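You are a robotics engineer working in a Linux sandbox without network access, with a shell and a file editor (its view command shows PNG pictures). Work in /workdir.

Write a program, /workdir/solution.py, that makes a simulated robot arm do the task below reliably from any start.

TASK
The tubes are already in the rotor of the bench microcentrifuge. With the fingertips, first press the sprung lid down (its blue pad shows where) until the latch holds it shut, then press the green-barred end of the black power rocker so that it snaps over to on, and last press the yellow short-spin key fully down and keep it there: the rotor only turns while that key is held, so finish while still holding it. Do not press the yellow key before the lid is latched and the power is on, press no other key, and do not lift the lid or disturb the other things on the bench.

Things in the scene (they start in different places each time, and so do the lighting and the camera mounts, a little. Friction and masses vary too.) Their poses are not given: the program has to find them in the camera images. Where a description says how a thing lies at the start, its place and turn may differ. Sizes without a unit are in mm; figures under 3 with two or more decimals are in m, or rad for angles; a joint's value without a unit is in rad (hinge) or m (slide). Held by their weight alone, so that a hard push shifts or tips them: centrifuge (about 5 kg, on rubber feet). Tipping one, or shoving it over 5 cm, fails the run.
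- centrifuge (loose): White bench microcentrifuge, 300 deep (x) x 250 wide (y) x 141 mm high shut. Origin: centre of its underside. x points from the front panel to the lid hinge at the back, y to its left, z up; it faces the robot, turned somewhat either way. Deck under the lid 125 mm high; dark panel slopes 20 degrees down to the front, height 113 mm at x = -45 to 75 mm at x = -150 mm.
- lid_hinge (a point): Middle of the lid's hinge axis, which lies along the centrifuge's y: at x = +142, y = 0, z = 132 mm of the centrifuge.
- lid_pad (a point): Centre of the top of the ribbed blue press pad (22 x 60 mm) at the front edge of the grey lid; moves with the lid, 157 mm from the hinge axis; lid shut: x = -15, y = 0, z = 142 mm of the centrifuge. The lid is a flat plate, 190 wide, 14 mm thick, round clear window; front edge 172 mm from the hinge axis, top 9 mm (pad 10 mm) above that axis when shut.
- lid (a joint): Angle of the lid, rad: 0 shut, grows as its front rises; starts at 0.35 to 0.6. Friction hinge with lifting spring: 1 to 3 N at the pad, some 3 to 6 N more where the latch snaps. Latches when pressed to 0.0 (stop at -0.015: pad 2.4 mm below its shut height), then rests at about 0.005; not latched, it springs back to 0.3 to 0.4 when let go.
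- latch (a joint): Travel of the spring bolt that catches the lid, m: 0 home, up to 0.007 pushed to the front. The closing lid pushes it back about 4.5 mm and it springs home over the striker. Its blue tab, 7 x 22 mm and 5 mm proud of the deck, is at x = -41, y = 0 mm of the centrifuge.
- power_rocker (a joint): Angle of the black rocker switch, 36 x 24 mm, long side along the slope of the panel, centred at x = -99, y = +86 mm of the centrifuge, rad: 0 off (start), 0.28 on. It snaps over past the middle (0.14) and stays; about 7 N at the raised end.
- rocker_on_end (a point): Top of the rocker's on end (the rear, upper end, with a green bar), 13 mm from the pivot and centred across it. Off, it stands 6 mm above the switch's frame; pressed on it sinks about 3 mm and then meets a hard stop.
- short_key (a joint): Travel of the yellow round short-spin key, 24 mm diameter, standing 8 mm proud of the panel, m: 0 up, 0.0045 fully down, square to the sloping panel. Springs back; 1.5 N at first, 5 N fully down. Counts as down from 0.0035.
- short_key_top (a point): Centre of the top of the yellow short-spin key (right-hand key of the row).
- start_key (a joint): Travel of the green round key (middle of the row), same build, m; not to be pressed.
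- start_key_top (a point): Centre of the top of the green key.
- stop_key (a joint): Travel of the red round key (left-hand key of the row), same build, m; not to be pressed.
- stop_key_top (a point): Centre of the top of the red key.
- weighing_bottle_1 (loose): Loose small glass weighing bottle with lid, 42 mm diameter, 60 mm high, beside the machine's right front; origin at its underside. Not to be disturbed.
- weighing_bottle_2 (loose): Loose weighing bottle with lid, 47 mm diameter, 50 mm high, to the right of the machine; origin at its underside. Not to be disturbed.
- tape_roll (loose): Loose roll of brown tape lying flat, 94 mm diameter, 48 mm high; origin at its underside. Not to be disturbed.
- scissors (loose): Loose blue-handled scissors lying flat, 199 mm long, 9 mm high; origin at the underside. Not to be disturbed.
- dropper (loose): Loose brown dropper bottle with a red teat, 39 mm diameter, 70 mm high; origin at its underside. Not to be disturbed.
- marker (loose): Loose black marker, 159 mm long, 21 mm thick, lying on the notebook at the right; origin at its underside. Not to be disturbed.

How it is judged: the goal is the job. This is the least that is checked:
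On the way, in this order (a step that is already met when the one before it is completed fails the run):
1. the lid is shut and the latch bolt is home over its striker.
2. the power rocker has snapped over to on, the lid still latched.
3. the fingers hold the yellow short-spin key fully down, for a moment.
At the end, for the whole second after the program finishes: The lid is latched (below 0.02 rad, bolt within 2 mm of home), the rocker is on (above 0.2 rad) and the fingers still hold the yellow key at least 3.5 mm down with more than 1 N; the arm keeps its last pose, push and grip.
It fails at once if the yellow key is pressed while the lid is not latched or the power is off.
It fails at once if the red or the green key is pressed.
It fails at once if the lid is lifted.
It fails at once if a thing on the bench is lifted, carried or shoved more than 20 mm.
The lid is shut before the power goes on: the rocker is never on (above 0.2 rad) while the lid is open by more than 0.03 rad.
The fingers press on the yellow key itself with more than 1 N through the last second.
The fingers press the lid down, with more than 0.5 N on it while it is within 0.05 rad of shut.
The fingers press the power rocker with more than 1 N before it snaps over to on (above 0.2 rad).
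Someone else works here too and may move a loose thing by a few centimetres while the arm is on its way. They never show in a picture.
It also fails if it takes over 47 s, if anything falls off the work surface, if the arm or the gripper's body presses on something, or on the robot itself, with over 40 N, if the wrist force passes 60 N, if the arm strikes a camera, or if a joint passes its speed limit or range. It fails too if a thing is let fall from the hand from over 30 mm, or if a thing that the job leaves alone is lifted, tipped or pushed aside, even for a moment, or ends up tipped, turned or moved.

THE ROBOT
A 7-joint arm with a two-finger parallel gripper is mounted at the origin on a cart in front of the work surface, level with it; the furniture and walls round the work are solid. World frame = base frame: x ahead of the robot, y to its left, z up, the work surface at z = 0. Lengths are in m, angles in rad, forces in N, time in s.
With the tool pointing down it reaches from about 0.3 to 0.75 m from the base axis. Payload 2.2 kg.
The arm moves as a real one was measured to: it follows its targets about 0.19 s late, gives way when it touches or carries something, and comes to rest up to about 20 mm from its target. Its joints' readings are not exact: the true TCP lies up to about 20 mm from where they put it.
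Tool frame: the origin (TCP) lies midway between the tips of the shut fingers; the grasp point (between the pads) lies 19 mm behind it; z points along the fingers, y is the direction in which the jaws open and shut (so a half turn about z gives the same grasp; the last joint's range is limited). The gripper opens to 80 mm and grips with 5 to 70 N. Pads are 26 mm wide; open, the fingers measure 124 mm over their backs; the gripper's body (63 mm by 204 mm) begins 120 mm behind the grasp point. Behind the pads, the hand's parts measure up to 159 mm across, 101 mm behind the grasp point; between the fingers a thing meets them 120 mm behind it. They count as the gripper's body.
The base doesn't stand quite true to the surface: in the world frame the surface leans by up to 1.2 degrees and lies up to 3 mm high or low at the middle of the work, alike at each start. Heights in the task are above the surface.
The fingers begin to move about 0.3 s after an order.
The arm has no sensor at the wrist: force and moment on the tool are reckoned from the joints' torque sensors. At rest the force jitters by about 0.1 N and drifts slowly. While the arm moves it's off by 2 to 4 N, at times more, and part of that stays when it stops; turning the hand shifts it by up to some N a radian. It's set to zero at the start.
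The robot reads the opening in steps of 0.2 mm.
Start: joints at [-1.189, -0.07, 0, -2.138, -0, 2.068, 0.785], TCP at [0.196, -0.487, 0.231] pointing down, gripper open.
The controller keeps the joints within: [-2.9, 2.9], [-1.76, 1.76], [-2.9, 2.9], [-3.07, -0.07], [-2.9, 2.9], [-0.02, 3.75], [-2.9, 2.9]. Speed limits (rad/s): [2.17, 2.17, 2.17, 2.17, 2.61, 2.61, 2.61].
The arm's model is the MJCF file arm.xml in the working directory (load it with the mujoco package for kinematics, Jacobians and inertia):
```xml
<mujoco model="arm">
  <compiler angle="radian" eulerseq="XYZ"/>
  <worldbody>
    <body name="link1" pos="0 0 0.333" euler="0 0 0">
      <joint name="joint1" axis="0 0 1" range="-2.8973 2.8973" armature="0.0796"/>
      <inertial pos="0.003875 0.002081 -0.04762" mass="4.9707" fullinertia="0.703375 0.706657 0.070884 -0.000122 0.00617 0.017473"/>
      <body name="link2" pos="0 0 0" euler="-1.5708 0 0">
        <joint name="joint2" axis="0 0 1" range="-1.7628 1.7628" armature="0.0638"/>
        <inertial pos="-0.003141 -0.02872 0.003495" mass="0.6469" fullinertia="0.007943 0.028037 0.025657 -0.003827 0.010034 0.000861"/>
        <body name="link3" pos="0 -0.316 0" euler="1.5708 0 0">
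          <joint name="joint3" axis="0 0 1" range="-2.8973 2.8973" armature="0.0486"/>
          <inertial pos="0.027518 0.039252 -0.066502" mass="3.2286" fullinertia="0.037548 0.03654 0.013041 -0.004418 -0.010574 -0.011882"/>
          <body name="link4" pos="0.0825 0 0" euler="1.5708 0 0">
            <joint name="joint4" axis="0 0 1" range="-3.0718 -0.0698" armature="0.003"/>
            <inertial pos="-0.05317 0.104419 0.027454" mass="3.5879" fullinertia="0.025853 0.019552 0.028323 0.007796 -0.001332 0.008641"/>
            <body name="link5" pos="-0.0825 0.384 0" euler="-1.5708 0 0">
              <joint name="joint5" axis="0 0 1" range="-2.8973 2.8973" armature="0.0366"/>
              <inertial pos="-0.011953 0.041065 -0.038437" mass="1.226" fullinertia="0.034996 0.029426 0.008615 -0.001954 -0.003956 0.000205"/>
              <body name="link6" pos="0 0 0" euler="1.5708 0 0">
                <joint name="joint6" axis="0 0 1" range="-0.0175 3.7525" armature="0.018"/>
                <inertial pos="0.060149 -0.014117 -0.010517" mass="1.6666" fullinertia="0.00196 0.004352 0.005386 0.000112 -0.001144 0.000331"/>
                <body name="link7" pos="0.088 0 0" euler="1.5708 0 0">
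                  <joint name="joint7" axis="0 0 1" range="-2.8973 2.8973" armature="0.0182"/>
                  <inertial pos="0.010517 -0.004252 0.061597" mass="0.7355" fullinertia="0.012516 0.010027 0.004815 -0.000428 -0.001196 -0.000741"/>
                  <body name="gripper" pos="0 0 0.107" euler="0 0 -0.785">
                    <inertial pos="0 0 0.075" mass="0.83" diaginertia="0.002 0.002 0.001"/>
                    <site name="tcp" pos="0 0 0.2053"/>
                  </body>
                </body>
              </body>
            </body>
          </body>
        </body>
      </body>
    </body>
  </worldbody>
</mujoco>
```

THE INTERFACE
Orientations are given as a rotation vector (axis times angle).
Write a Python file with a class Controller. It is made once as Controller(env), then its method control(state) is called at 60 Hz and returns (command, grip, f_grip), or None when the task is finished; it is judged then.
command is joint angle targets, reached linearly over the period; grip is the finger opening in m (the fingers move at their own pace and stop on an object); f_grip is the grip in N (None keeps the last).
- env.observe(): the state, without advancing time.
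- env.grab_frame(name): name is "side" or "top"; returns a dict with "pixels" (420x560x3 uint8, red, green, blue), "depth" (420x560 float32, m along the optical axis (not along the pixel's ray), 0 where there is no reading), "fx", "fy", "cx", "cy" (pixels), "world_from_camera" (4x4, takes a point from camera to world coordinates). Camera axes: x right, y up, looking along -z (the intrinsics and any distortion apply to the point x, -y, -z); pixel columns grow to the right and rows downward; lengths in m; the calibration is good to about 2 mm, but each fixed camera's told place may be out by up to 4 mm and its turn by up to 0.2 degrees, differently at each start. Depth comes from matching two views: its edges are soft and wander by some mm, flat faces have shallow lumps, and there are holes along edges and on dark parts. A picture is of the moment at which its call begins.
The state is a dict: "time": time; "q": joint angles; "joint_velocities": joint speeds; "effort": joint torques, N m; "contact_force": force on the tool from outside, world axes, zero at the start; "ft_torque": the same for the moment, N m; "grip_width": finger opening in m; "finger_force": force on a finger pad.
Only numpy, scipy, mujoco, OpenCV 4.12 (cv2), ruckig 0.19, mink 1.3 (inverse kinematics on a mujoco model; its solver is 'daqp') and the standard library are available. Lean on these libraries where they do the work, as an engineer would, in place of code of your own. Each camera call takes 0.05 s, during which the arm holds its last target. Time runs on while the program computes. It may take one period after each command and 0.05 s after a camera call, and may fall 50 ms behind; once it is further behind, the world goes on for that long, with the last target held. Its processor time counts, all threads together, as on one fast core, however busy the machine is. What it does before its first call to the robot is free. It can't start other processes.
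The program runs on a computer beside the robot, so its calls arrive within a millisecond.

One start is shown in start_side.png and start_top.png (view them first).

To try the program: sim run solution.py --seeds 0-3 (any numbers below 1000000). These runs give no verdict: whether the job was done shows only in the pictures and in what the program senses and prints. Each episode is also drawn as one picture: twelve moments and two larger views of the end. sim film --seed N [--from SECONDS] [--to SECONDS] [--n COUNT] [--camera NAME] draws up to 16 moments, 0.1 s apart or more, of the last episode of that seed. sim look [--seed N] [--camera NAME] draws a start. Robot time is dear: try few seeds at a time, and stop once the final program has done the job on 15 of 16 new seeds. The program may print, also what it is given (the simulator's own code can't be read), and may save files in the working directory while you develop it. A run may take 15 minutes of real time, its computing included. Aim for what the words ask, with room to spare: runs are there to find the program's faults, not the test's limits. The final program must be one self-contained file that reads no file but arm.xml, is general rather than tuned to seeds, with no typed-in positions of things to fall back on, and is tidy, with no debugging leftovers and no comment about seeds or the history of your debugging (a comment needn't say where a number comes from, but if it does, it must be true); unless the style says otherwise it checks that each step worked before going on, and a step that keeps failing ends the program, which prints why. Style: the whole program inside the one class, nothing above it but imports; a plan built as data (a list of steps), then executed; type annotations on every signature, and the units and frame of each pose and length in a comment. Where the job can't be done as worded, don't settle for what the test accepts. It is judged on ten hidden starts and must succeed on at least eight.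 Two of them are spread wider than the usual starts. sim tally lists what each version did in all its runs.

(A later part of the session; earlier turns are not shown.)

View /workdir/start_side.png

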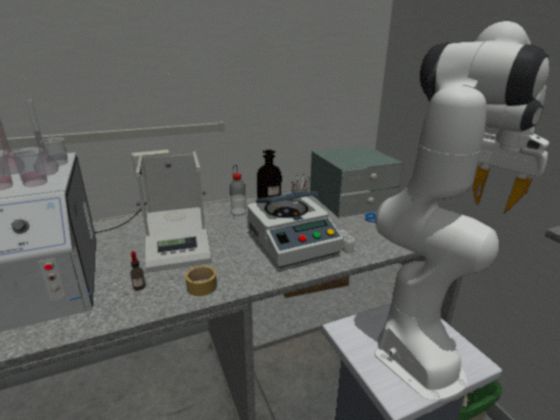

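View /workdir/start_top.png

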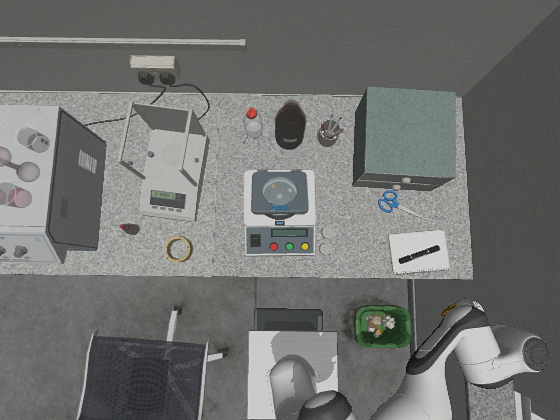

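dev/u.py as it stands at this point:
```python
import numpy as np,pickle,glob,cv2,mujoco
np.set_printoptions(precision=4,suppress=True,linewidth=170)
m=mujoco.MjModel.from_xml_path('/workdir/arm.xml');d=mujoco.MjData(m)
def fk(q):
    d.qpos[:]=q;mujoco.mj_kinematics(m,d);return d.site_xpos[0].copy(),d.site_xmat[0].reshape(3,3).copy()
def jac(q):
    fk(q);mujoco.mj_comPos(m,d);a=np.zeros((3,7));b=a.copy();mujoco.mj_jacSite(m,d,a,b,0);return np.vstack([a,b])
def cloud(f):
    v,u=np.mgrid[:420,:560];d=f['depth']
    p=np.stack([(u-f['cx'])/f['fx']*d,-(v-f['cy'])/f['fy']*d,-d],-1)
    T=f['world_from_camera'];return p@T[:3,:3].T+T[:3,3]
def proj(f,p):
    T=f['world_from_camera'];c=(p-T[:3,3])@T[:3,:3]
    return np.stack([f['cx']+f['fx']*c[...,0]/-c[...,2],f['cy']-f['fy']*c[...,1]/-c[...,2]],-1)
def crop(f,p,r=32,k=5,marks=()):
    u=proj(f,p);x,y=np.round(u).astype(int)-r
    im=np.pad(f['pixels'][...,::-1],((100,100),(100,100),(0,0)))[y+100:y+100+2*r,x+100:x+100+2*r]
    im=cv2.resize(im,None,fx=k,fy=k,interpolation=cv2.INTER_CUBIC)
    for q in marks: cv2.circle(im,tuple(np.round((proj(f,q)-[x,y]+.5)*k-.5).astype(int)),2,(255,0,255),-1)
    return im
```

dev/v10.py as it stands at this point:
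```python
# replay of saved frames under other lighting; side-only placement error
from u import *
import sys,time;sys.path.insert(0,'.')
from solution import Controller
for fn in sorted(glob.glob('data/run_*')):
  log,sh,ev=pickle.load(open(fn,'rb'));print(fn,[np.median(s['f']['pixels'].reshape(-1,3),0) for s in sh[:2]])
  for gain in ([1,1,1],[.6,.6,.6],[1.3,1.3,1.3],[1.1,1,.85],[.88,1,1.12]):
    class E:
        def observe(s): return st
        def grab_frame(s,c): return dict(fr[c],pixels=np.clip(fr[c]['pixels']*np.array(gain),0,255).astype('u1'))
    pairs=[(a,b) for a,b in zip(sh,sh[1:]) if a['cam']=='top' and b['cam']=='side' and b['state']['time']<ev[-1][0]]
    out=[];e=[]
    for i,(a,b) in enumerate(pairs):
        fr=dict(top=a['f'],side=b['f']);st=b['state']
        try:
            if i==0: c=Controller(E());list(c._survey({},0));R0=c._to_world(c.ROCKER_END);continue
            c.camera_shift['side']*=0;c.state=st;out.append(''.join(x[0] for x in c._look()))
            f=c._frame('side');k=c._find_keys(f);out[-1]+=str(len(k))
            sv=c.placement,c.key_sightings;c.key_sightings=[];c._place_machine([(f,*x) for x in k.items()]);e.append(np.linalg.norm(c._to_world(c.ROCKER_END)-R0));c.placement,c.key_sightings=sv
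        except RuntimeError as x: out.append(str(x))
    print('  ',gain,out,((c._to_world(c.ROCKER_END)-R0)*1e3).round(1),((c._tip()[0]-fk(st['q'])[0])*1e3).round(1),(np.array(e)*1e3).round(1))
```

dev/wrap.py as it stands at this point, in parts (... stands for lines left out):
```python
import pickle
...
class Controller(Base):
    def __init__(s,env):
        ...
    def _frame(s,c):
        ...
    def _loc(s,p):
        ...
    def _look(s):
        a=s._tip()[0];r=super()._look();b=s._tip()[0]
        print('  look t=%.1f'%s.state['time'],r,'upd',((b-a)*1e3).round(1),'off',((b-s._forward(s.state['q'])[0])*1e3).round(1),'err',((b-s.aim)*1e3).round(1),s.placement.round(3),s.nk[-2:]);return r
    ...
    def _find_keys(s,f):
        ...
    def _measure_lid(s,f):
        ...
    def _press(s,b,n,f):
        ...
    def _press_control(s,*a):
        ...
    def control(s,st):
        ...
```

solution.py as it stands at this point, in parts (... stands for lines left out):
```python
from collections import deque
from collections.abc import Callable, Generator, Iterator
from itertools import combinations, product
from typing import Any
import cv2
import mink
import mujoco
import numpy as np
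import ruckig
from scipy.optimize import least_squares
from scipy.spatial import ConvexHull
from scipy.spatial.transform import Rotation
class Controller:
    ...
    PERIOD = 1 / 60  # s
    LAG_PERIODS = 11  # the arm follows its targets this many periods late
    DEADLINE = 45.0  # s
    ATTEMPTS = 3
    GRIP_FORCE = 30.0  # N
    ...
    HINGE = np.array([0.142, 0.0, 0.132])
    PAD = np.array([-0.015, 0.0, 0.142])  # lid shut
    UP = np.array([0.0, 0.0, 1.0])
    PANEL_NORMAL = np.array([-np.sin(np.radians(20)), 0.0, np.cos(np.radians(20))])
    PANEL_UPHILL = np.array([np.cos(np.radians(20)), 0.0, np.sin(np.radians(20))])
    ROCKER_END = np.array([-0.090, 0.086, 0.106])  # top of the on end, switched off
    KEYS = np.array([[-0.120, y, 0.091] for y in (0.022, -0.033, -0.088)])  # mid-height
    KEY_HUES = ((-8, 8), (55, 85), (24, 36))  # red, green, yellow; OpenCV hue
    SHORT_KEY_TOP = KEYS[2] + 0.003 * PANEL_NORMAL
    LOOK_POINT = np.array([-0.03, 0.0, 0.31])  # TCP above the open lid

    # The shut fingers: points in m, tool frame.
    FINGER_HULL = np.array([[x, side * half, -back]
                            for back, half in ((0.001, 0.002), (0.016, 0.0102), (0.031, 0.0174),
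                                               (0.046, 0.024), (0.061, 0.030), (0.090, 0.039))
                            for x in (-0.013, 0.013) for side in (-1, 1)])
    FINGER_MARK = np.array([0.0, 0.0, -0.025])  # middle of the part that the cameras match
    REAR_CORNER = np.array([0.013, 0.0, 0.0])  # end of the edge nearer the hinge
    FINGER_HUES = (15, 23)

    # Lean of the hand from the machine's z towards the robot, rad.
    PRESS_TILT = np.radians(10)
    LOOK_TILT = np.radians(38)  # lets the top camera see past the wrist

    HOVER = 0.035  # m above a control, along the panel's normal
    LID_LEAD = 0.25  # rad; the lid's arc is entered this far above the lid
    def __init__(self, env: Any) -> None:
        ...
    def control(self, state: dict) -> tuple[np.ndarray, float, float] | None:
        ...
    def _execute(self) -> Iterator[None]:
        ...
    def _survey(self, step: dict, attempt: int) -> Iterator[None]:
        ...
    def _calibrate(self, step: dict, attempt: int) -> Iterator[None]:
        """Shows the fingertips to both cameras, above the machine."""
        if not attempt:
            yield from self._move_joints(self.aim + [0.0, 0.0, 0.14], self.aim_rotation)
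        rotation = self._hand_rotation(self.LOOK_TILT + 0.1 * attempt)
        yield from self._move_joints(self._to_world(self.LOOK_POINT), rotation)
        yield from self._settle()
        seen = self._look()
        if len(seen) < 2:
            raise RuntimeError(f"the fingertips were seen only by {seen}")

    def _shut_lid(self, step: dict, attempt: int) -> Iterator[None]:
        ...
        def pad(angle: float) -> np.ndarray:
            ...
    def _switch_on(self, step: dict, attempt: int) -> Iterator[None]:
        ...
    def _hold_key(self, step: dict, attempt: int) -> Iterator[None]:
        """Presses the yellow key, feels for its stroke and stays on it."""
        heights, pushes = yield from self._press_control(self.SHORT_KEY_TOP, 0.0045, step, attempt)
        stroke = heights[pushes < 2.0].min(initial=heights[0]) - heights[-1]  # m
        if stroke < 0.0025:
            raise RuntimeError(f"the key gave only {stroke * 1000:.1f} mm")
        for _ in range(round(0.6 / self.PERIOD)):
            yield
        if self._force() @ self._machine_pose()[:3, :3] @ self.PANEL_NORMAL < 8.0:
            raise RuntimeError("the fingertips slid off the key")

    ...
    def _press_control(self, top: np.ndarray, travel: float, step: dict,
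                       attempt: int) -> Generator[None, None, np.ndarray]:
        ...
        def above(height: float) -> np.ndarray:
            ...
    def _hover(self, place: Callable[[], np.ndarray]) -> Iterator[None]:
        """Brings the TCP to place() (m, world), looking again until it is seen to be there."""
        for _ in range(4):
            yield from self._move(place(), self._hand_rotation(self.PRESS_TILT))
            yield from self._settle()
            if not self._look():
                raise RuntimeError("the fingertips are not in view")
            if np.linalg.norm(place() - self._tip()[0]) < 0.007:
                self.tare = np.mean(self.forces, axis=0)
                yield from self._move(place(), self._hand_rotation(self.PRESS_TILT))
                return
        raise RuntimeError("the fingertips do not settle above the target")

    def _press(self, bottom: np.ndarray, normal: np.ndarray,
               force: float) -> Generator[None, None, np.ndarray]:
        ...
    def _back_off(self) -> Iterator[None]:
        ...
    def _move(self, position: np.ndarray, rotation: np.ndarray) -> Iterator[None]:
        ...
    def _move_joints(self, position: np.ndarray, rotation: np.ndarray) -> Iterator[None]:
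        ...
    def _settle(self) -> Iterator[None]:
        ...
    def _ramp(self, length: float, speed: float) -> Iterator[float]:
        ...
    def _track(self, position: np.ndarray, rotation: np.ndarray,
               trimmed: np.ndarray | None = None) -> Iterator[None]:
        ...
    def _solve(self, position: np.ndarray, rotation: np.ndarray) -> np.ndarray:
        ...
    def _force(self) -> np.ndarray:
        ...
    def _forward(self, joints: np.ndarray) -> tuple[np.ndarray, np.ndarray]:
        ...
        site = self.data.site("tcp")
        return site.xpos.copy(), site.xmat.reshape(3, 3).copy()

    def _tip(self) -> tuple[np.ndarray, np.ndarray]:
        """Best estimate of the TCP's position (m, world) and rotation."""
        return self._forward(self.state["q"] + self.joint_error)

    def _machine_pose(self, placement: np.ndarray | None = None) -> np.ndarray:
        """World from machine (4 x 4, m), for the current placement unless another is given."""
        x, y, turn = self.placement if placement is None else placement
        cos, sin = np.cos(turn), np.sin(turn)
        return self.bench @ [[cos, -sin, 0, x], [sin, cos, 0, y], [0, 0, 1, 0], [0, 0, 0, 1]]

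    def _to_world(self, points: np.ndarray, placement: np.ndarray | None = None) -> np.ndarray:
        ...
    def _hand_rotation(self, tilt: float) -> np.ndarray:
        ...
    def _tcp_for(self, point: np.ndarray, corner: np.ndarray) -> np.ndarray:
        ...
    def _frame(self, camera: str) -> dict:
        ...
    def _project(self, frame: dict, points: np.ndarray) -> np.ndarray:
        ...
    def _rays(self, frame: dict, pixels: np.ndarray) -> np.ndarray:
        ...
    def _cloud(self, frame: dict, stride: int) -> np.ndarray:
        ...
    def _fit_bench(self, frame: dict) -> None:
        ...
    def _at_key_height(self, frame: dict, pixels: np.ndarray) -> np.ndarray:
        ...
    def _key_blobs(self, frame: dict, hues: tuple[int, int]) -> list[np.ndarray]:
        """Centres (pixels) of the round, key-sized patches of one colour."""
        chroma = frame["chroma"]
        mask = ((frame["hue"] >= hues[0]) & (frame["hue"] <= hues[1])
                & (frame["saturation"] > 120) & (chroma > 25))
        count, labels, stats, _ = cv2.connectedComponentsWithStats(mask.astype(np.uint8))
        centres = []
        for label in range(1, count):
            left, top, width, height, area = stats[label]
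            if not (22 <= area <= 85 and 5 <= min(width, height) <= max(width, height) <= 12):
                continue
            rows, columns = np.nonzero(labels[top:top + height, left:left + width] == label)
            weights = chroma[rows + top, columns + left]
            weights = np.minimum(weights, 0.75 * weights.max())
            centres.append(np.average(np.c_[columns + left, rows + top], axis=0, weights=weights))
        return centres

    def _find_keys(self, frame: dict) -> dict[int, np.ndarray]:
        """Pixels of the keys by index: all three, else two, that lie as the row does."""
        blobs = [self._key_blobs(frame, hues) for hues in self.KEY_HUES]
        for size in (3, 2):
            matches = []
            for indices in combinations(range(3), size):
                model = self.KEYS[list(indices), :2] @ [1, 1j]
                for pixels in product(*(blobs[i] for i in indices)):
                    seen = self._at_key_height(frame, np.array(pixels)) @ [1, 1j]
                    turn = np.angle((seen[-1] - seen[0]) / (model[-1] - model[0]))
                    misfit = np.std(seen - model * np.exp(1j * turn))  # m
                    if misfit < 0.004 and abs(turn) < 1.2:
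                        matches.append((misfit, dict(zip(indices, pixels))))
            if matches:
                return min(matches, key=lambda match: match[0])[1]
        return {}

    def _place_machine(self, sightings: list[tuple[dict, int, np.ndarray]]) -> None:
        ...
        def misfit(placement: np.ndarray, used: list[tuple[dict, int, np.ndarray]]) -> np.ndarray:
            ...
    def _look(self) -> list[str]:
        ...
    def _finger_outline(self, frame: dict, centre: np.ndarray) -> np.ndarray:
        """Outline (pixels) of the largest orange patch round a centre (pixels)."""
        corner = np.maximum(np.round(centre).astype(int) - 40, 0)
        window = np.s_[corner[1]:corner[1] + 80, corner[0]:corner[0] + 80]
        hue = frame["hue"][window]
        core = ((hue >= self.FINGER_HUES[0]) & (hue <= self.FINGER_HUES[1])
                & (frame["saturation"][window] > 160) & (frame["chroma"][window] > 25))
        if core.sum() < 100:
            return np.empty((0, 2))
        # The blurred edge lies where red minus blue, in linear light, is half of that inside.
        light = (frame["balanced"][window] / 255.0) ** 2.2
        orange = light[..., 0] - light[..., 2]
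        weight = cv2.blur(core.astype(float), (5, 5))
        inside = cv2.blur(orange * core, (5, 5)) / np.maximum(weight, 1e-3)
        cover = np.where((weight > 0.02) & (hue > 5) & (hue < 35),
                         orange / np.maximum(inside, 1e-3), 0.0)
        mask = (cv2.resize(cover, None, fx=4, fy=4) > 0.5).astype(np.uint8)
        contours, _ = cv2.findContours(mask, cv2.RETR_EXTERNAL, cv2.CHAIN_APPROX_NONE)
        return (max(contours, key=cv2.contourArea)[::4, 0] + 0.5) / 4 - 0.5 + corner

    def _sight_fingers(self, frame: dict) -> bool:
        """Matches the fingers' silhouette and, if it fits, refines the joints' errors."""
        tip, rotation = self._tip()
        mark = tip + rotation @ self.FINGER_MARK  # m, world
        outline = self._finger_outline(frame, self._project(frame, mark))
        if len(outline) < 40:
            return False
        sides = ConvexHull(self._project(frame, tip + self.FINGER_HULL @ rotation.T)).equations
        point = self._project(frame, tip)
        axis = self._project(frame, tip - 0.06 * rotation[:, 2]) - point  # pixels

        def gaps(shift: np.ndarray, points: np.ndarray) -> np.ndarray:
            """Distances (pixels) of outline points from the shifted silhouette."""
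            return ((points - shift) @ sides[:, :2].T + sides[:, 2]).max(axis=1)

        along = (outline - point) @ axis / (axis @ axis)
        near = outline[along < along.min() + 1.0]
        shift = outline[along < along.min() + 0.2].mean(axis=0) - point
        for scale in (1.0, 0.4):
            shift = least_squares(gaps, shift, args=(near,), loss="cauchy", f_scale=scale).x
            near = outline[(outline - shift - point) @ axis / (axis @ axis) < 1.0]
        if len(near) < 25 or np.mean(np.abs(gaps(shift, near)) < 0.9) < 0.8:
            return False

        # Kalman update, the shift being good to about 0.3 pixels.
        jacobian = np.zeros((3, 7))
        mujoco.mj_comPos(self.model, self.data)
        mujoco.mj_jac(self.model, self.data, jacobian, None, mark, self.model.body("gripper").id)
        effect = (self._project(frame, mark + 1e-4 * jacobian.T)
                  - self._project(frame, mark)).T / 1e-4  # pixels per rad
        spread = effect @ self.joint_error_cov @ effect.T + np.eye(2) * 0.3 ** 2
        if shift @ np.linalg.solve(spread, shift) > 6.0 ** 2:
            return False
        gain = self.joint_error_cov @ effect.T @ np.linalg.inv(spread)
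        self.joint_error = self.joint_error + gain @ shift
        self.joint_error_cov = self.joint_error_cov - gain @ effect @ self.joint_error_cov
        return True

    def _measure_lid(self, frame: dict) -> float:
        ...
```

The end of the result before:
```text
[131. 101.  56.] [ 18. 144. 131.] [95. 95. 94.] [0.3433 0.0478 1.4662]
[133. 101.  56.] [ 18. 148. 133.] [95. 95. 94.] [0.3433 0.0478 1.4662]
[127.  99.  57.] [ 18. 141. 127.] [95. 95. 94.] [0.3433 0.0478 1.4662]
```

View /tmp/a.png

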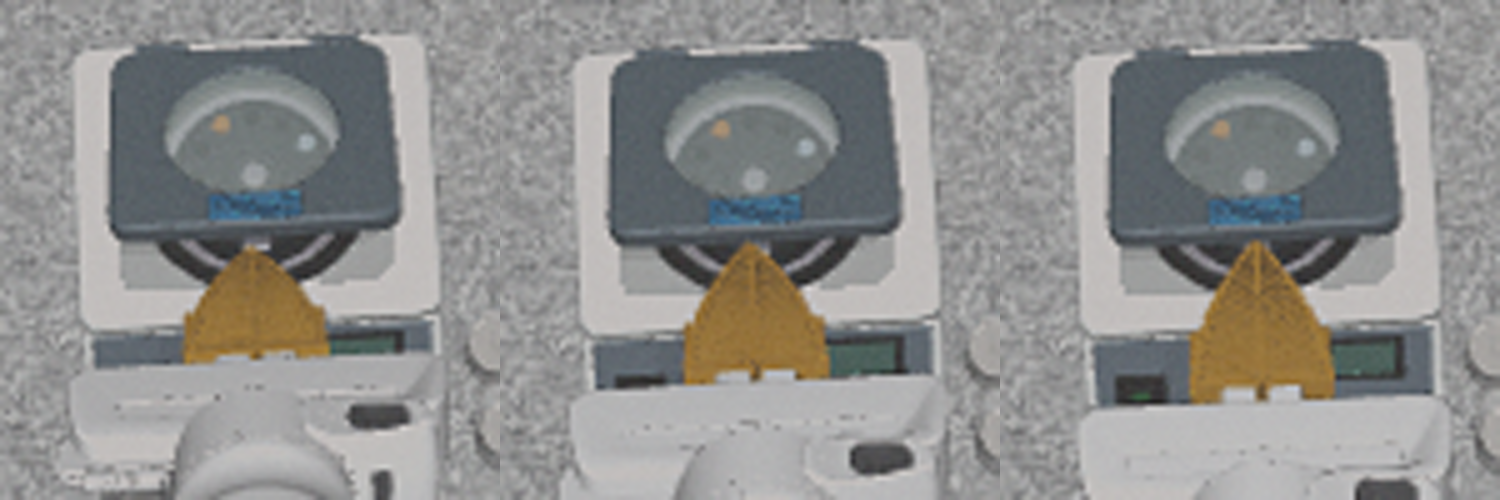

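```bash
cd /workdir; python - <<'E'
s=open('solution.py').read()
def rep(a,b):
    global s
    assert s.count(a)==1,a
    s=s.replace(a,b)
def between(a,b,new):
    global s
    i=s.index(a);j=s.index(b,i);s=s[:i]+new+s[j:]
rep("((-8, 8), (55, 85), (24, 36))","((-12, 10), (50, 85), (21, 38))")
rep("FINGER_HUES = (15, 23)","FINGER_HUES = (11, 28)  # orange; OpenCV hue")
between('        chroma = frame["chroma"]\n        mask',"    def _find_keys",'''        chroma = frame["chroma"]
        mask = ((frame["hue"] >= hues[0]) & (frame["hue"] <= hues[1])
                & (frame["saturation"] > 70) & (chroma > 20))
        _, labels, stats, _ = cv2.connectedComponentsWithStats(mask.astype(np.uint8))
        areas = stats[:, cv2.CC_STAT_AREA]
        centres = []
        for label in np.flatnonzero((areas >= 18) & (areas <= 160)):
            left, top, width, height, _ = stats[label]
            box = np.s_[top:top + height, left:left + width]
            strength = chroma[box] * (labels[box] == label)
            rows, columns = np.nonzero(strength > 0.35 * strength.max())
            if 18 <= len(rows) <= 85 and all(4 <= np.ptp(span) <= 11 for span in (rows, columns)):
                weights = np.minimum(strength[rows, columns], 0.75 * strength.max())
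                centres.append(np.average(np.c_[columns + left, rows + top], 0, weights))
        return centres

''')
between('        hue = frame["hue"][window]',"        # The blurred edge",'''        hue, saturation = frame["hue"][window], frame["saturation"][window]
        core = ((hue >= self.FINGER_HUES[0]) & (hue <= self.FINGER_HUES[1])
                & (saturation > 70) & (frame["chroma"][window] > 20))
        if core.sum() < 100:
            return np.empty((0, 2))
        # The cameras' colours vary, so the patch itself sets the narrower limits.
        core &= ((np.abs(hue - np.median(hue[core])) <= 3)
                 & (saturation > 0.75 * np.median(saturation[core])))
''')
open('solution.py','w').write(s)
s=open('dev/v10.py').read()
rep("for gain in ([1,1,1],[.6,.6,.6],[1.3,1.3,1.3],[1.1,1,.85],[.88,1,1.12]):","""ev=ev or [[99]]
  for gain,sat in (([1,1,1],1),([.6,.6,.6],1),([1.3,1.3,1.3],1.2),([1.1,1,.85],.7),([.8,.8,.9],.65)):""")
rep("np.clip(fr[c]['pixels']*np.array(gain)","np.clip((fr[c]['pixels']*sat+(1-sat)*fr[c]['pixels'].mean(2,keepdims=True))*np.array(gain)")
rep("continue\n            c.camera","""0
            if sat==1 and gain[0]==1 and i<2:
                for cam in('top','side'):
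                    f=c._frame(cam);U=np.round(proj(f,c._to_world(c.KEYS) if i==0 else (fk(st['q'])[0]-.04*fk(st['q'])[1][:,2])[None])).astype(int)
                    print('     ',cam,[(int(np.median(f['hue'][v-1:v+2,u-1:u+2])),int(np.median(f['saturation'][v-1:v+2,u-1:u+2]))) for u,v in U],end='\\n'*(i==1 and cam=='side'))
            if i==0: continue
            c.camera""")
rep("print('  ',gain,","print('  ',gain,sat,")
open('dev/v10.py','w').write(s)
E
python dev/v10.py
```

```text
data/run_6eb5414f.pkl [array([98., 97., 96.]), array([ 99., 101., 102.])]
      top [(1, 186), (69, 159), (29, 196)]      side [(1, 255), (71, 228), (26, 255)]      top [(18, 148)]      side [(20, 252)]
   [1, 1, 1] 1 ['ts3', 'ts3', 'ts3'] [ 0.3 -0.1  0. ] [-3.3 -2.1 -6. ] [1.2 0.5 0.5]
   [0.6, 0.6, 0.6] 1 ['ts3', 'ts3', 'ts3'] [ 0.3 -0.1  0. ] [-3.3 -2.1 -6.1] [1.2 0.5 0.5]
   [1.3, 1.3, 1.3] 1.2 ['ts3', 'ts3', 'ts3'] [ 0.5 -0.1  0. ] [-3.3 -2.1 -5.9] [1.2 0.5 0.9]
   [1.1, 1, 0.85] 0.7 ['ts3', 'ts3', 'ts3'] [ 0.5 -0.1  0. ] [-3.4 -2.  -6.3] [1.4 0.5 0.9]
   [0.8, 0.8, 0.9] 0.65 ['ts3', 'ts3', 'ts3'] [ 0.4 -0.1  0. ] [-3.3 -2.1 -6. ] [1.2 0.5 0.5]
data/run_6f377cd7.pkl [array([107., 108., 105.]), array([94., 95., 91.])]
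      top [(2, 219), (70, 177), (29, 255)]      side [(0, 222), (69, 194), (27, 255)]      top [(20, 202)]      side [(18, 197)]
   [1, 1, 1] 1 ['ts3', 's3', 'ts3', 's3', 's3'] [-0.3  0.1 -0. ] [-12.9   6.  -10.2] [0.8 2.4 2.3 0.7 0.6]
   [0.6, 0.6, 0.6] 1 ['ts3', 's3', 'ts3', 's3', 's3'] [-0.2  0.1 -0. ] [-13.    6.  -10.2] [0.8 2.5 2.  0.8 0.6]
   [1.3, 1.3, 1.3] 1.2 ['ts3', 's3', 'ts3', 's3', 's3'] [-0.2  0.  -0. ] [-12.9   5.9 -10.1] [0.6 2.4 1.8 0.5 0.6]
   [1.1, 1, 0.85] 0.7 ['ts3', 's2', 'ts2', 's3', 's3'] [-0.2  0.1 -0. ] [-13.    6.1 -10.1] [0.8 3.2 2.6 0.3 0.5]
   [0.8, 0.8, 0.9] 0.65 ['ts2', 's2', 'ts2', 's3', 's3'] [-0.2  0.1 -0. ] [-13.    6.  -10.1] [1.2 2.3 1.8 0.7 0.5]
data/run_6f587ad0.pkl [array([114., 113., 108.]), array([108., 108., 103.])]
      top [(2, 222), (69, 186), (27, 255)]      side [(1, 252), (70, 221), (26, 255)]      top [(20, 199)]      side [(21, 249)]
   [1, 1, 1] 1 ['ts3', 's3', 's3', 'ts3', 's3', 's3'] [ 0.5 -0.1  0. ] [-8.  12.1 -5.8] [2.8 1.3 1.3 0.4 1.2 1.3]
   [0.6, 0.6, 0.6] 1 ['ts3', 's3', 's3', 'ts3', 's3', 's3'] [ 0.6 -0.1  0. ] [-8.  12.1 -5.7] [2.5 1.3 1.2 0.3 1.4 1.2]
   [1.3, 1.3, 1.3] 1.2 ['ts3', 's3', 's3', 'ts3', 's3', 's3'] [ 0.5 -0.1  0. ] [-8.  12.1 -5.9] [2.  1.2 1.1 0.4 1.2 1.2]
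   [1.1, 1, 0.85] 0.7 ['ts3', 's3', 's3', 'ts3', 's3', 's3'] [ 0.6 -0.1  0. ] [-8.  12.1 -5.6] [2.3 1.4 1.3 0.  1.2 1.2]
   [0.8, 0.8, 0.9] 0.65 ['ts3', 's3', 's3', 'ts3', 's3', 's3'] [ 0.5 -0.2  0. ] [-8.  12.  -5.4] [2.8 1.3 1.4 0.3 1.2 1.3]
data/run_6f5dc05c.pkl [array([104., 104., 104.]), array([100.,  98.,  93.])]
      top [(2, 224), (70, 182), (29, 231)]      side [(2, 249), (71, 219), (29, 255)]      top [(20, 202)]      side [(20, 248)]
   [1, 1, 1] 1 ['ts3', 's3', 'ts3', 's3', 's3'] [ 0.2 -0.2  0. ] [-9.4  5.9 -7.4] [0.2 1.8 0.4 0.8 1.9]
   [0.6, 0.6, 0.6] 1 ['ts3', 's3', 'ts3', 's3', 's3'] [ 0.1 -0.2  0. ] [-9.3  5.8 -7.3] [0.2 1.8 0.9 0.4 1.5]
   [1.3, 1.3, 1.3] 1.2 ['ts3', 's3', 'ts3', 's3', 's3'] [ 0.5 -0.6  0. ] [-9.4  5.9 -7.4] [0.9 3.4 0.6 1.8 3.6]
   [1.1, 1, 0.85] 0.7 ['ts3', 's3', 'ts3', 's3', 's3'] [ 0.2 -0.2  0. ] [-9.3  5.8 -7.1] [0.3 2.3 0.2 0.5 2.1]
   [0.8, 0.8, 0.9] 0.65 ['ts3', 's3', 'ts3', 's3', 's3'] [ 0.2 -0.2  0. ] [-9.3  5.7 -7.1] [0.2 2.4 1.  0.6 1.6]
data/run_6f8ecebf.pkl [array([127., 127., 123.]), array([108., 110., 108.])]
      top [(1, 215), (69, 180), (27, 255)]      side [(1, 238), (71, 236), (25, 255)]      top [(20, 203)]      side [(20, 236)]
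   [1, 1, 1] 1 ['ts3', 's3', 'ts3', 's3', 's3'] [0.  0.1 0. ] [-3.6  7.5 -6.8] [0.2 0.3 0.2 2.  0.4]
   [0.6, 0.6, 0.6] 1 ['ts3', 's3', 'ts3', 's3', 's3'] [-0.1  0.1 -0. ] [-3.7  7.6 -6.7] [0.2 0.2 0.1 1.6 0.3]
   [1.3, 1.3, 1.3] 1.2 ['ts3', 's3', 'ts3', 's3', 's3'] [-0.3  0.1 -0. ] [-3.6  7.5 -6.8] [0.3 1.2 0.4 0.8 0.3]
   [1.1, 1, 0.85] 0.7 ['ts3', 's3', 'ts3', 's3', 's3'] [-0.  0. -0.] [-3.7  7.6 -6.7] [0.4 0.3 0.1 1.1 0.5]
   [0.8, 0.8, 0.9] 0.65 ['ts3', 's3', 'ts3', 's3', 's3'] [-0.1  0.1 -0. ] [-3.6  7.5 -6.6] [0.3 0.3 0.3 1.3 0.3]
data/run_6fd5b85c.pkl [array([97., 96., 94.]), array([103., 106., 104.])]
      top [(2, 227), (71, 187), (28, 255)]      side [(1, 229), (70, 207), (27, 255)]      top [(21, 210)]      side [(18, 160)]
   [1, 1, 1] 1 ['ts3', 's3', 't3', 's3', 's3'] [-0.5  0.2 -0. ] [-8.6  3.2 -6.6] [2.9 2.5 1.3 0.3 0.4]
   [0.6, 0.6, 0.6] 1 ['ts3', 's3', 'ts3', 's3', 's3'] [-0.5  0.2 -0. ] [-8.4  3.1 -6.3] [2.8 2.5 2.  0.4 0.3]
   [1.3, 1.3, 1.3] 1.2 ['ts3', 's3', 't3', 's3', 's3'] [-0.5  0.2 -0. ] [-8.4  3.1 -6.6] [2.9 2.2 1.9 0.1 0.1]
   [1.1, 1, 0.85] 0.7 ['ts3', 's3', 'ts3', 's3', 's3'] [-0.5  0.2 -0. ] [-8.4  3.2 -6.1] [3.1 2.8 1.7 0.3 0.4]
   [0.8, 0.8, 0.9] 0.65 ['ts3', 's3', 'ts3', 's3', 's3'] [-0.6  0.3 -0. ] [-8.6  3.1 -6. ] [3.2 2.8 2.5 0.8 0. ]
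data/run_70105aad.pkl [array([125., 125., 123.]), array([ 98., 101.,  98.])]
      top [(1, 218), (69, 182), (27, 245)]      side [(0, 245), (70, 225), (26, 255)]      top [(19, 200)]      side [(20, 229)]
   [1, 1, 1] 1 ['ts3', 's3', 's3', 's3', 'ts3', 's3', 's3', 's3'] [-0.2  0.1 -0. ] [-4.3  7.  -5.1] [3.1 1.4 1.1 1.3 1.4 2.2 2.2 0.5]
   [0.6, 0.6, 0.6] 1 ['ts3', 's3', 's3', 's3', 'ts3', 's3', 's3', 's3'] [-0.1  0.  -0. ] [-4.2  7.  -5. ] [3.1 1.1 0.7 1.1 1.1 2.3 2.  0.7]
   [1.3, 1.3, 1.3] 1.2 ['ts3', 's3', 's3', 's3', 'ts3', 's3', 's3', 's3'] [-0.4 -0.  -0. ] [-4.2  7.  -5.1] [3.3 1.3 1.2 1.5 1.6 2.  2.4 0.6]
   [1.1, 1, 0.85] 0.7 ['ts3', 's3', 's3', 's3', 'ts3', 's3', 's3', 's3'] [-0.2  0.1 -0. ] [-4.2  7.  -5. ] [3.4 1.2 1.4 1.  1.6 2.2 2.2 0.7]
   [0.8, 0.8, 0.9] 0.65 ['ts2', 's2', 's2', 's2', 'ts2', 's3', 's2', 's3'] [-0.2  0.  -0. ] [-4.4  7.  -4.9] [2.5 1.6 1.2 1.8 1.9 2.2 2.2 0.8]
data/run_7031c05d.pkl [array([117., 116., 115.]), array([93., 94., 91.])]
      top [(1, 222), (70, 182), (26, 243)]      side [(1, 247), (70, 228), (25, 255)]      top [(20, 193)]      side [(20, 218)]
   [1, 1, 1] 1 ['ts3', 's3', 'ts3', 's3', 's3'] [-0.3  0.  -0. ] [-8.2  2.4 -8. ] [1.9 0.3 1.1 2.2 0.7]
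   [0.6, 0.6, 0.6] 1 ['ts3', 's3', 'ts3', 's3', 's3'] [-0.3  0.  -0. ] [-8.3  2.4 -8. ] [1.8 0.3 1.1 2.1 0.6]
   [1.3, 1.3, 1.3] 1.2 ['ts3', 's3', 'ts3', 's3', 's3'] [-0.2  0.  -0. ] [-8.3  2.4 -8.1] [1.5 0.2 1.2 2.  0.9]
   [1.1, 1, 0.85] 0.7 ['ts3', 's3', 'ts3', 's3', 's3'] [-0.3  0.  -0. ] [-8.3  2.4 -7.9] [1.2 0.4 0.1 2.  0.1]
   [0.8, 0.8, 0.9] 0.65 ['ts3', 's3', 'ts3', 's3', 's3'] [-0.4  0.1 -0. ] [-8.2  2.4 -7.8] [2.2 0.3 1.4 2.8 0.6]
```

```bash
cd /workdir; python - <<'E'
s=open('solution.py').read()
def rep(a,b):
    global s
    assert s.count(a)==1,a
    s=s.replace(a,b)
rep('''        seen = self._look()
        if len(seen) < 2:
            raise RuntimeError(f"the fingertips were seen only by {seen}")''','''        if "top" not in self._look():
            raise RuntimeError("the top camera does not see the fingertips")''')
rep('''            if not self._look():
                raise RuntimeError("the fingertips are not in view")''','''            if "side" not in self._look():
                raise RuntimeError("the side camera does not see the fingertips")''')
rep('"""Shows the fingertips to both cameras, above the machine."""','"""Leans the hand above the machine, where the top camera too sees the fingertips."""')
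open('solution.py','w').write(s)
E
cat > dev/f1.py <<'E'
Logged=Controller
class Controller(Logged):
    n=0
    def _calibrate(s,st,a):
        if not a: s.placement=s.placement+[.03,-.03,.1]
        yield from super()._calibrate(st,a)
    def _shut_lid(s,st,a):
        yield from super()._shut_lid(dict(st,force=4.) if not a else st,a)
    def _hold_key(s,st,a):
        if not a: s.placement=s.placement+[-.01,.04,0]
        yield from super()._hold_key(st,a)
E
cat > dev/f2.py <<'E'
Logged=Controller
class Controller(Logged):
    def __init__(s,env):
        super().__init__(env);s.plan[3]['uphill']=(-.014,.005,.01);s.plan[4]['uphill']=(-.02,.006,.001)
E
cat solution.py dev/wrap.py dev/f1.py > dev/fault1.py; cat solution.py dev/wrap.py dev/f2.py > dev/fault2.py; sim run dev/fault1.py --seeds 6; sim run dev/fault2.py --seeds 8
```

```text
seed 6: ran (39.77 s, 0.12 s of it while the program computed)
  peaks (forces smoothed over 0.04 s; joint_speed as a share of its limit): {'wrist_N': 21.9, 'joint_speed': 0.43}
  printed:
      lid 0.555
    0.1 s, done: find the centrifuge
    The centrifuge has been moved.
      look t=4.2 ['top', 'side'] upd [-5.6  3.2 -6.5] off [-5.6  3.3 -6.6] err [-0.2  0.4 -1.2] [0.58  0.079 0.066] [0, 3]
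    4.2 s, done: find the fingertips
      look t=7.3 ['side'] upd [ 0.8  2.6 -2.1] off [-5.8  5.7 -6.7] err [-0.5 -0.2 -0.2] [0.58  0.08  0.071] [3, 3]
    Could not latch the lid (try 1): the fingertips stopped 13 mm early
      look t=13.5 ['side'] upd [ 0.1  0.1 -0.3] off [-5.7  5.8 -7. ] err [0.2 0.1 0.3] [0.58  0.08  0.072] [3, 3]
      press end err [-1.4  0.3 -4.3] F [-10.1   0.8  20.8] q4 -2.28
      look t=22.0 ['top', 'side'] upd [-0.  -1.4 -0.4] off [-6.3  1.7 -7.5] err [-1.9  0.5  1.7] [0.58  0.08  0.072] [0, 3]
      lid -0.014
    22.0 s, done: latch the lid
      look t=24.1 ['side'] upd [-0.2 -0.3  0.2] off [-8.5  0.7 -5.7] err [ 0.9  0.5 -1.1] [0.58  0.08  0.071] [2, 3]
      press end err [ 1.7  0.5 -0.2] F [-9.  -1.5 15.3] q4 -2.55
      dip 5.1 peak 7.7 give 4.5 stroke 5.6 final 16.5
    29.1 s, done: switch the power on
    The centrifuge has been moved.
      look t=31.1 [] upd [0.1 0.1 0.1] off [-8.   2.9 -5.4] err [-0.8 -1.2  0.3] [0.581 0.081 0.085] [3, 3]
    Could not hold the short-spin key (try 1): the side camera does not see the fingertips
      look t=34.0 ['side'] upd [-0.9  0.  -0.7] off [-7.6  3.6 -5.5] err [ 0.5 -1.2  0.1] [0.58  0.081 0.085] [3, 3]
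      press end err [ 0.7  0.  -2. ] F [-10.   -0.3  12.8] q4 -2.71
      dip 0.2 peak 3.3 give 3.8 stroke 5.4 final 16.5
    38.4 s, done: hold the short-spin key
      key 6eb5414f
seed 6 drawn, picture: /workdir/pics/film_16_6.png
1 run
seed 8: ran (41.98 s, 0.1 s of it while the program computed)
  peaks (forces smoothed over 0.04 s; joint_speed as a share of its limit): {'wrist_N': 21.0, 'joint_speed': 0.43}
  printed:
      lid 0.433
    0.1 s, done: find the centrifuge
      look t=4.3 ['top', 'side'] upd [ -6.4   4.1 -10.5] off [ -6.4   4.2 -10.9] err [-0.1  0.3 -0.8] [0.55  0.069 0.274] [0, 3]
    4.3 s, done: find the fingertips
      look t=6.9 ['side'] upd [ 0.6  2.2 -0.9] off [ -7.6   6.6 -10.5] err [ 1.7  0.3 -0.2] [0.549 0.069 0.275] [0, 3]
      press end err [-1.4 -0.7 -5.7] F [-8.5 -0.3 17.1] q4 -2.38
      look t=15.0 ['top', 'side'] upd [ 0.1 -0.2 -1. ] off [ -7.6   4.3 -11.9] err [-1.9 -0.1  1.8] [0.549 0.069 0.275] [0, 3]
      lid -0.029
    15.0 s, done: latch the lid
      look t=17.4 ['side'] upd [ 0.1 -0.5  0.5] off [-9.9  0.9 -8.9] err [-0.6  0.5  0. ] [0.55  0.068 0.272] [3, 3]
      press end err [ 1.4 -0.5 -2.8] F [-11.   -3.5  15.6] q4 -2.78
      dip 0.0 peak 17.5 give 0.0 stroke 1.7 final 17.6
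    Could not switch the power on (try 1): the rocker did not snap over
      look t=23.3 ['side'] upd [-0.  -0.2  0.2] off [-10.    1.2  -8.8] err [-0.1  1.  -0.5] [0.55  0.069 0.274] [2, 3]
      press end err [ 2.6 -0.7 -2.5] F [-11.7  -1.9  17.3] q4 -2.72
      dip 4.4 peak 6.5 give 5.1 stroke 6.3 final 20.5
    28.4 s, done: switch the power on
      look t=30.5 ['side'] upd [-0.1 -0.1 -0.2] off [-8.8  5.7 -8.5] err [ 0.6 -2.8  0.1] [0.55  0.069 0.274] [3, 3]
      press end err [ 3.  -0.1 -6.9] F [-7.9 -2.3 11.3] q4 -2.76
      dip 0.1 peak 12.8 give -0.0 stroke 1.4 final 12.7
    Could not hold the short-spin key (try 1): the key gave only 1.4 mm
      look t=36.3 ['side'] upd [-0.6  0.2 -0.6] off [-8.7  6.  -8.9] err [ 1.3 -0.2  1.8] [0.55  0.069 0.275] [3, 3]
      press end err [ 1.6 -0.1 -3.9] F [-9.4 -1.9 12.7] q4 -2.69
      dip 0.1 peak 14.8 give 0.0 stroke 4.7 final 14.7
    40.6 s, done: hold the short-spin key
      key 6f28754d
seed 8 drawn, picture: /workdir/pics/film_17_8.png
1 run
```

```bash
cd /workdir; cat > dev/v13.py <<'E'
from u import *
import sys;sys.path.insert(0,'.')
from solution import Controller
ims=[]
for fn in sorted(glob.glob('data/run_*')):
    log,sh,ev=pickle.load(open(fn,'rb'))
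    class E:
        def observe(s): return cur['state']
        def grab_frame(s,c): return cur['f']
    cur=sh[0];c=Controller(E())
    for cur in sh[2:]:
        if cur['state']['time']>ev[-1][0]: break
        c.state=cur['state'];f=c._frame(cur['cam']);ok=c._sight_fingers(f);p,R=c._tip()
        if ok or cur['cam']=='top': continue
        o=c._finger_outline(f,c._project(f,p+R@c.FINGER_MARK))
        k=10;r=22;u=proj(f,p-.03*R[:,2]);xy=np.round(u).astype(int)-r
        im=cv2.convertScaleAbs(crop(f,p-.03*R[:,2],r,k),alpha=1.5)
        for q in o: cv2.circle(im,tuple(np.round((q-xy+.5)*k-.5).astype(int)),2,(255,255,0),-1)
        H=cv2.convexHull(np.round((proj(f,p+c.FINGER_HULL@R.T)-xy+.5)*k-.5).astype('i4'));cv2.polylines(im,[H],True,(0,0,255),1)
        ims.append(im);print(fn,cur['state']['time'])
print(len(ims))
if ims: cv2.imwrite('/tmp/a.png',np.hstack(ims[:4]))
E
python dev/v13.py
```

View /tmp/a.png

View /workdir/pics/film_17_8.png

```text
data/run_6eb5414f.pkl 31.1
data/run_6fd5b85c.pkl 16.0333
2
```

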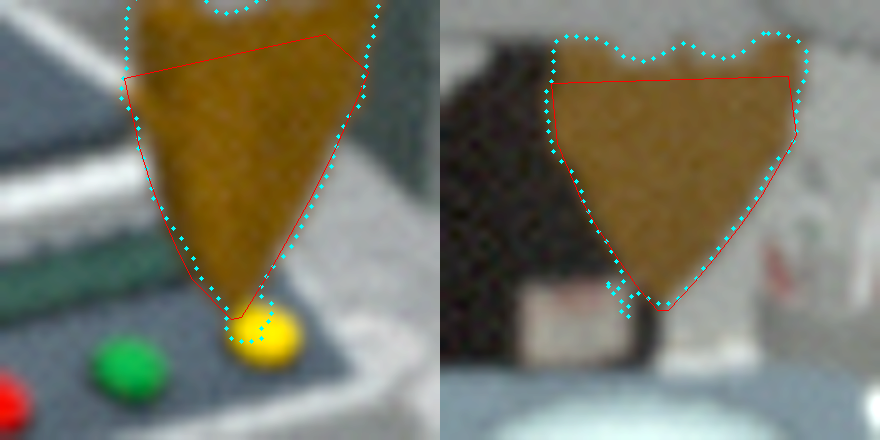

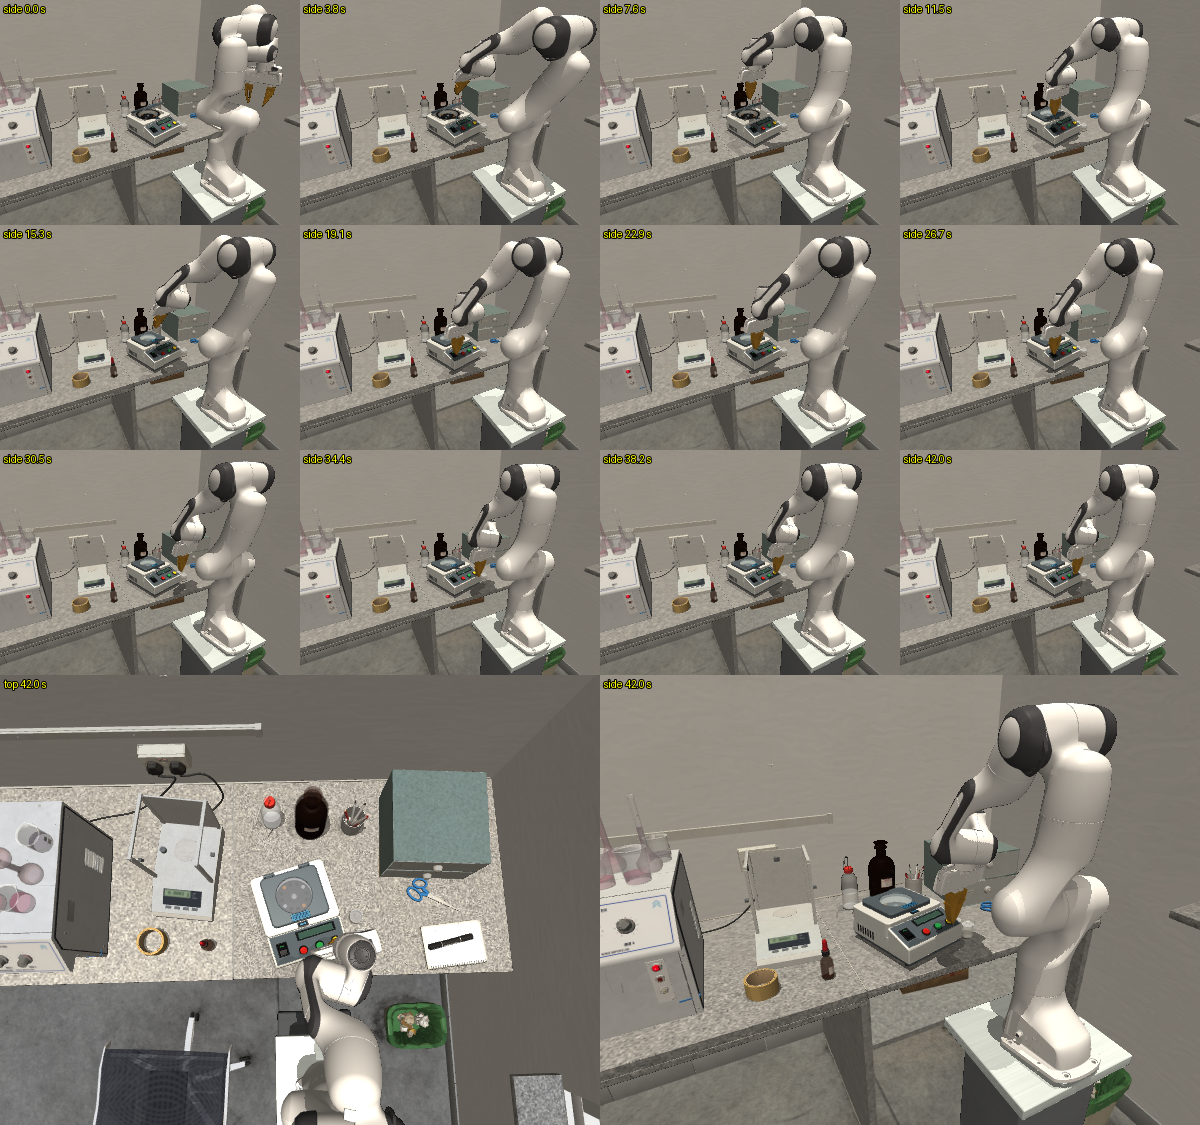

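```bash
cd /workdir; python - <<'E'
s=open('solution.py').read()
def rep(a,b):
    global s
    assert s.count(a)==1,a
    s=s.replace(a,b)
rep('''            if "side" not in self._look():
                raise RuntimeError("the side camera does not see the fingertips")''','''            self._look()
            jacobian = self._jacobian(self._tip()[0])
            doubt = np.sqrt(np.linalg.eigvalsh(jacobian @ self.joint_error_cov @ jacobian.T)[-1])
            if doubt > 0.005:  # m
                raise RuntimeError(f"the fingertips are placed only to {doubt * 1000:.0f} mm")''')
rep('''        jacobian = np.zeros((3, 7))
        mujoco.mj_comPos(self.model, self.data)
        mujoco.mj_jac(self.model, self.data, jacobian, None, mark, self.model.body("gripper").id)
        effect = (self._project(frame, mark + 1e-4 * jacobian.T)''','''        effect = (self._project(frame, mark + 1e-4 * self._jacobian(mark).T)''')
rep('''    def _machine_pose(''','''    def _jacobian(self, point: np.ndarray) -> np.ndarray:
        """How a point of the hand (m, world) moves with the joints (3 x 7, m per rad, world)."""
        self._tip()
        mujoco.mj_comPos(self.model, self.data)
        jacobian = np.zeros((3, 7))
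        mujoco.mj_jac(self.model, self.data, jacobian, None, point, self.model.body("gripper").id)
        return jacobian

    def _machine_pose(''')
rep('''        # The blurred edge''','''        core = cv2.morphologyEx(core.astype(np.uint8), cv2.MORPH_OPEN, np.ones((2, 2)))
        # The blurred edge'''.replace("np.ones((2, 2))","\n                                cv2.getStructuringElement(cv2.MORPH_CROSS, (3, 3))").replace("OPEN, \n","OPEN,\n"))
rep("< 0.9) < 0.8","< 0.9) < 0.75")
rep("stroke < 0.0025","stroke < 0.003")
open('solution.py','w').write(s)
s=open('dev/wrap.py').read()
rep("s.nk[-2:])","s.nk[-2:],'doubt %.1f'%(1e3*np.sqrt(np.linalg.eigvalsh(s._jacobian(b)@s.joint_error_cov@s._jacobian(b).T)[-1])))")
open('dev/wrap.py','w').write(s)
E
python dev/v13.py; python dev/v10.py | grep -A1 'top \[' | grep -v -e top -e '^--'
cat > dev/kin.py <<'E'
from u import *
import sys,itertools;sys.path.insert(0,'.')
from solution import Controller
D=pickle.load(open('data/start_70105aad.pkl','rb'))
for x,y,a in itertools.product((.50,.68),(-.12,.16),(-.55,0,.55)):
    class E:
        def observe(s): return D['state']
    class C(Controller):
        def _look(s): return ['top']
        def _frame(s,c): return 0
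        def _measure_lid(s,f): return 0
        def _press(s,b,n,f):
            yield from s._move(b,s.aim_rotation);yield from s._settle()
            R=s._tip()[1];s.out.append((round(float(np.linalg.norm(s._tip()[0]-b))*1e3,1),round(float(np.degrees(np.arccos(min(1,R[:,2]@s.aim_rotation[:,2])))),1)))
            return np.array([[.03,.015,.005,.004,.002,0],[0,0,1,7,1,15]])
    c=C(E());c.placement=np.array([x,y,a]);c.lid_angle=.6;c.joint_error_cov*=0;c.out=[];c.plan=c.plan[1:];c.plan[-1]['do']=lambda st,a:c._press_control(c.SHORT_KEY_TOP,.0045,st,a)
    Q=[D['state']['q']];q=Q[0]
    import io,contextlib
    with contextlib.redirect_stdout(io.StringIO()) as o:
        while (r:=c.control(dict(D['state'],q=q,time=len(Q)/60))) is not None: q=q+(r[0]-q)/11;Q.append(q)
    Q=np.array(Q);print(x,y,a,len(Q)//60,c.out,'vmax %.2f'%(abs(np.diff(Q,axis=0)).max()*60),Q.min(0).round(2),Q.max(0).round(2),'Could' in o.getvalue())
E
python dev/kin.py
```

```text
0
   [1, 1, 1] 1 ['ts3', 's3', 's3', 'ts3', 's3', 's3', 's3'] [0.2 0.  0. ] [-7.7  3.4 -5.6] [0.6 0.7 0.3 0.6 1.  0.2 1.1]
   [1, 1, 1] 1 ['ts3', 's3', 'ts3', 's3', 's3', 's3', 's3'] [0.1 0.  0. ] [-8.7  6.  -8.9] [1.4 2.3 1.8 3.5 1.6 0.4 0.2]
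   [1, 1, 1] 1 ['ts3', 's3', 'ts3', 's3', 's3'] [-0.3  0.1 -0. ] [-13.    6.  -10.1] [0.8 2.4 2.3 0.7 0.6]
   [1, 1, 1] 1 ['ts3', 's3', 's3', 'ts3', 's3', 's3'] [ 0.5 -0.1  0. ] [-8.  12.1 -5.8] [2.8 1.3 1.3 0.4 1.2 1.3]
   [1, 1, 1] 1 ['ts3', 's3', 'ts3', 's3', 's3'] [ 0.2 -0.2  0. ] [-9.4  5.9 -7.4] [0.2 1.8 0.4 0.8 1.9]
   [1, 1, 1] 1 ['ts3', 's3', 'ts3', 's3', 's3'] [0.  0.1 0. ] [-3.6  7.5 -6.7] [0.2 0.3 0.2 2.  0.4]
   [1, 1, 1] 1 ['ts3', 's3', 'ts3', 's3', 's3'] [-0.5  0.2 -0. ] [-8.6  3.2 -6.3] [2.9 2.5 1.3 0.3 0.4]
   [1, 1, 1] 1 ['ts3', 's3', 's3', 's3', 'ts3', 's3', 's3', 's3'] [-0.2  0.1 -0. ] [-4.3  7.  -5. ] [3.1 1.4 1.1 1.3 1.4 2.2 2.2 0.5]
   [1, 1, 1] 1 ['ts3', 's3', 'ts3', 's3', 's3'] [-0.3  0.  -0. ] [-8.3  2.4 -8. ] [1.9 0.3 1.1 2.2 0.7]
0.5 -0.12 -0.55 18 [(0.3, 0.0), (0.5, 0.0), (0.6, 0.0)] vmax 0.89 [-1.19 -0.69 -0.   -2.97 -0.53  1.72  0.79] [ 0.07 -0.06  0.01 -1.84 -0.    2.76  1.59] False
0.5 -0.12 0 18 [(0.3, 0.0), (0.6, 0.0), (0.6, 0.0)] vmax 0.89 [-1.19 -0.71 -0.   -2.87 -0.    1.72  0.07] [-0.09 -0.06  0.   -1.84  0.43  2.81  0.79] False
0.5 -0.12 0.55 18 [(0.3, 0.0), (0.5, 0.0), (0.6, 0.0)] vmax 0.90 [-1.19 -0.5  -0.   -2.85 -0.    1.72 -0.74] [-0.22  0.05  0.   -1.84  0.76  2.59  0.79] False
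0.5 0.16 -0.55 19 [(0.3, 0.0), (0.5, 0.0), (0.6, 0.0)] vmax 0.90 [-1.19 -0.46 -0.   -2.86 -0.76  1.72  0.79] [ 0.64  0.11  0.01 -1.84 -0.    2.6   2.38] False
0.5 0.16 0 19 [(0.3, 0.0), (0.5, 0.0), (0.6, 0.0)] vmax 0.90 [-1.19 -0.65 -0.   -2.95 -0.53  1.72  0.79] [ 0.61 -0.06  0.01 -1.84 -0.    2.77  1.59] False
0.5 0.16 0.55 18 [(0.3, 0.0), (0.6, 0.0), (0.6, 0.0)] vmax 0.90 [-1.19 -0.67 -0.   -2.84 -0.    1.72  0.07] [ 0.45 -0.06  0.   -1.84  0.45  2.82  0.79] False
0.68 -0.12 -0.55 18 [(0.3, 0.0), (0.5, 0.0), (0.6, 0.0)] vmax 0.90 [-1.19 -0.11 -0.   -2.44 -0.62  1.72  0.79] [ 0.05  0.47  0.   -1.38 -0.    2.71  1.71] False
0.68 -0.12 0 18 [(0.3, 0.0), (0.6, 0.0), (0.6, 0.0)] vmax 0.94 [-1.19 -0.13 -0.   -2.31 -0.    1.72  0.29] [-0.06  0.47  0.   -1.38  0.37  2.83  0.79] False
0.68 -0.12 0.55 18 [(0.3, 0.0), (0.5, 0.0), (0.6, 0.0)] vmax 0.90 [-1.19 -0.11 -0.   -2.32 -0.    1.72 -0.59] [-0.16  0.46  0.   -1.38  0.75  2.54  0.79] False
0.68 0.16 -0.55 19 [(0.3, 0.0), (0.5, 0.0), (0.6, 0.0)] vmax 0.90 [-1.19 -0.11 -0.   -2.35 -0.74  1.72  0.79] [ 0.49  0.52  0.   -1.33 -0.    2.56  2.2 ] False
0.68 0.16 0 19 [(0.3, 0.0), (0.6, 0.0), (0.6, 0.0)] vmax 0.96 [-1.19 -0.11 -0.   -2.4  -0.45  1.72  0.79] [ 0.43  0.5   0.   -1.33 -0.    2.79  1.42] False
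0.68 0.16 0.55 18 [(0.3, 0.0), (0.6, 0.0), (0.6, 0.0)] vmax 0.93 [-1.19 -0.11 -0.   -2.31 -0.    1.72 -0.03] [ 0.31  0.5   0.   -1.33  0.56  2.74  0.79] False
```

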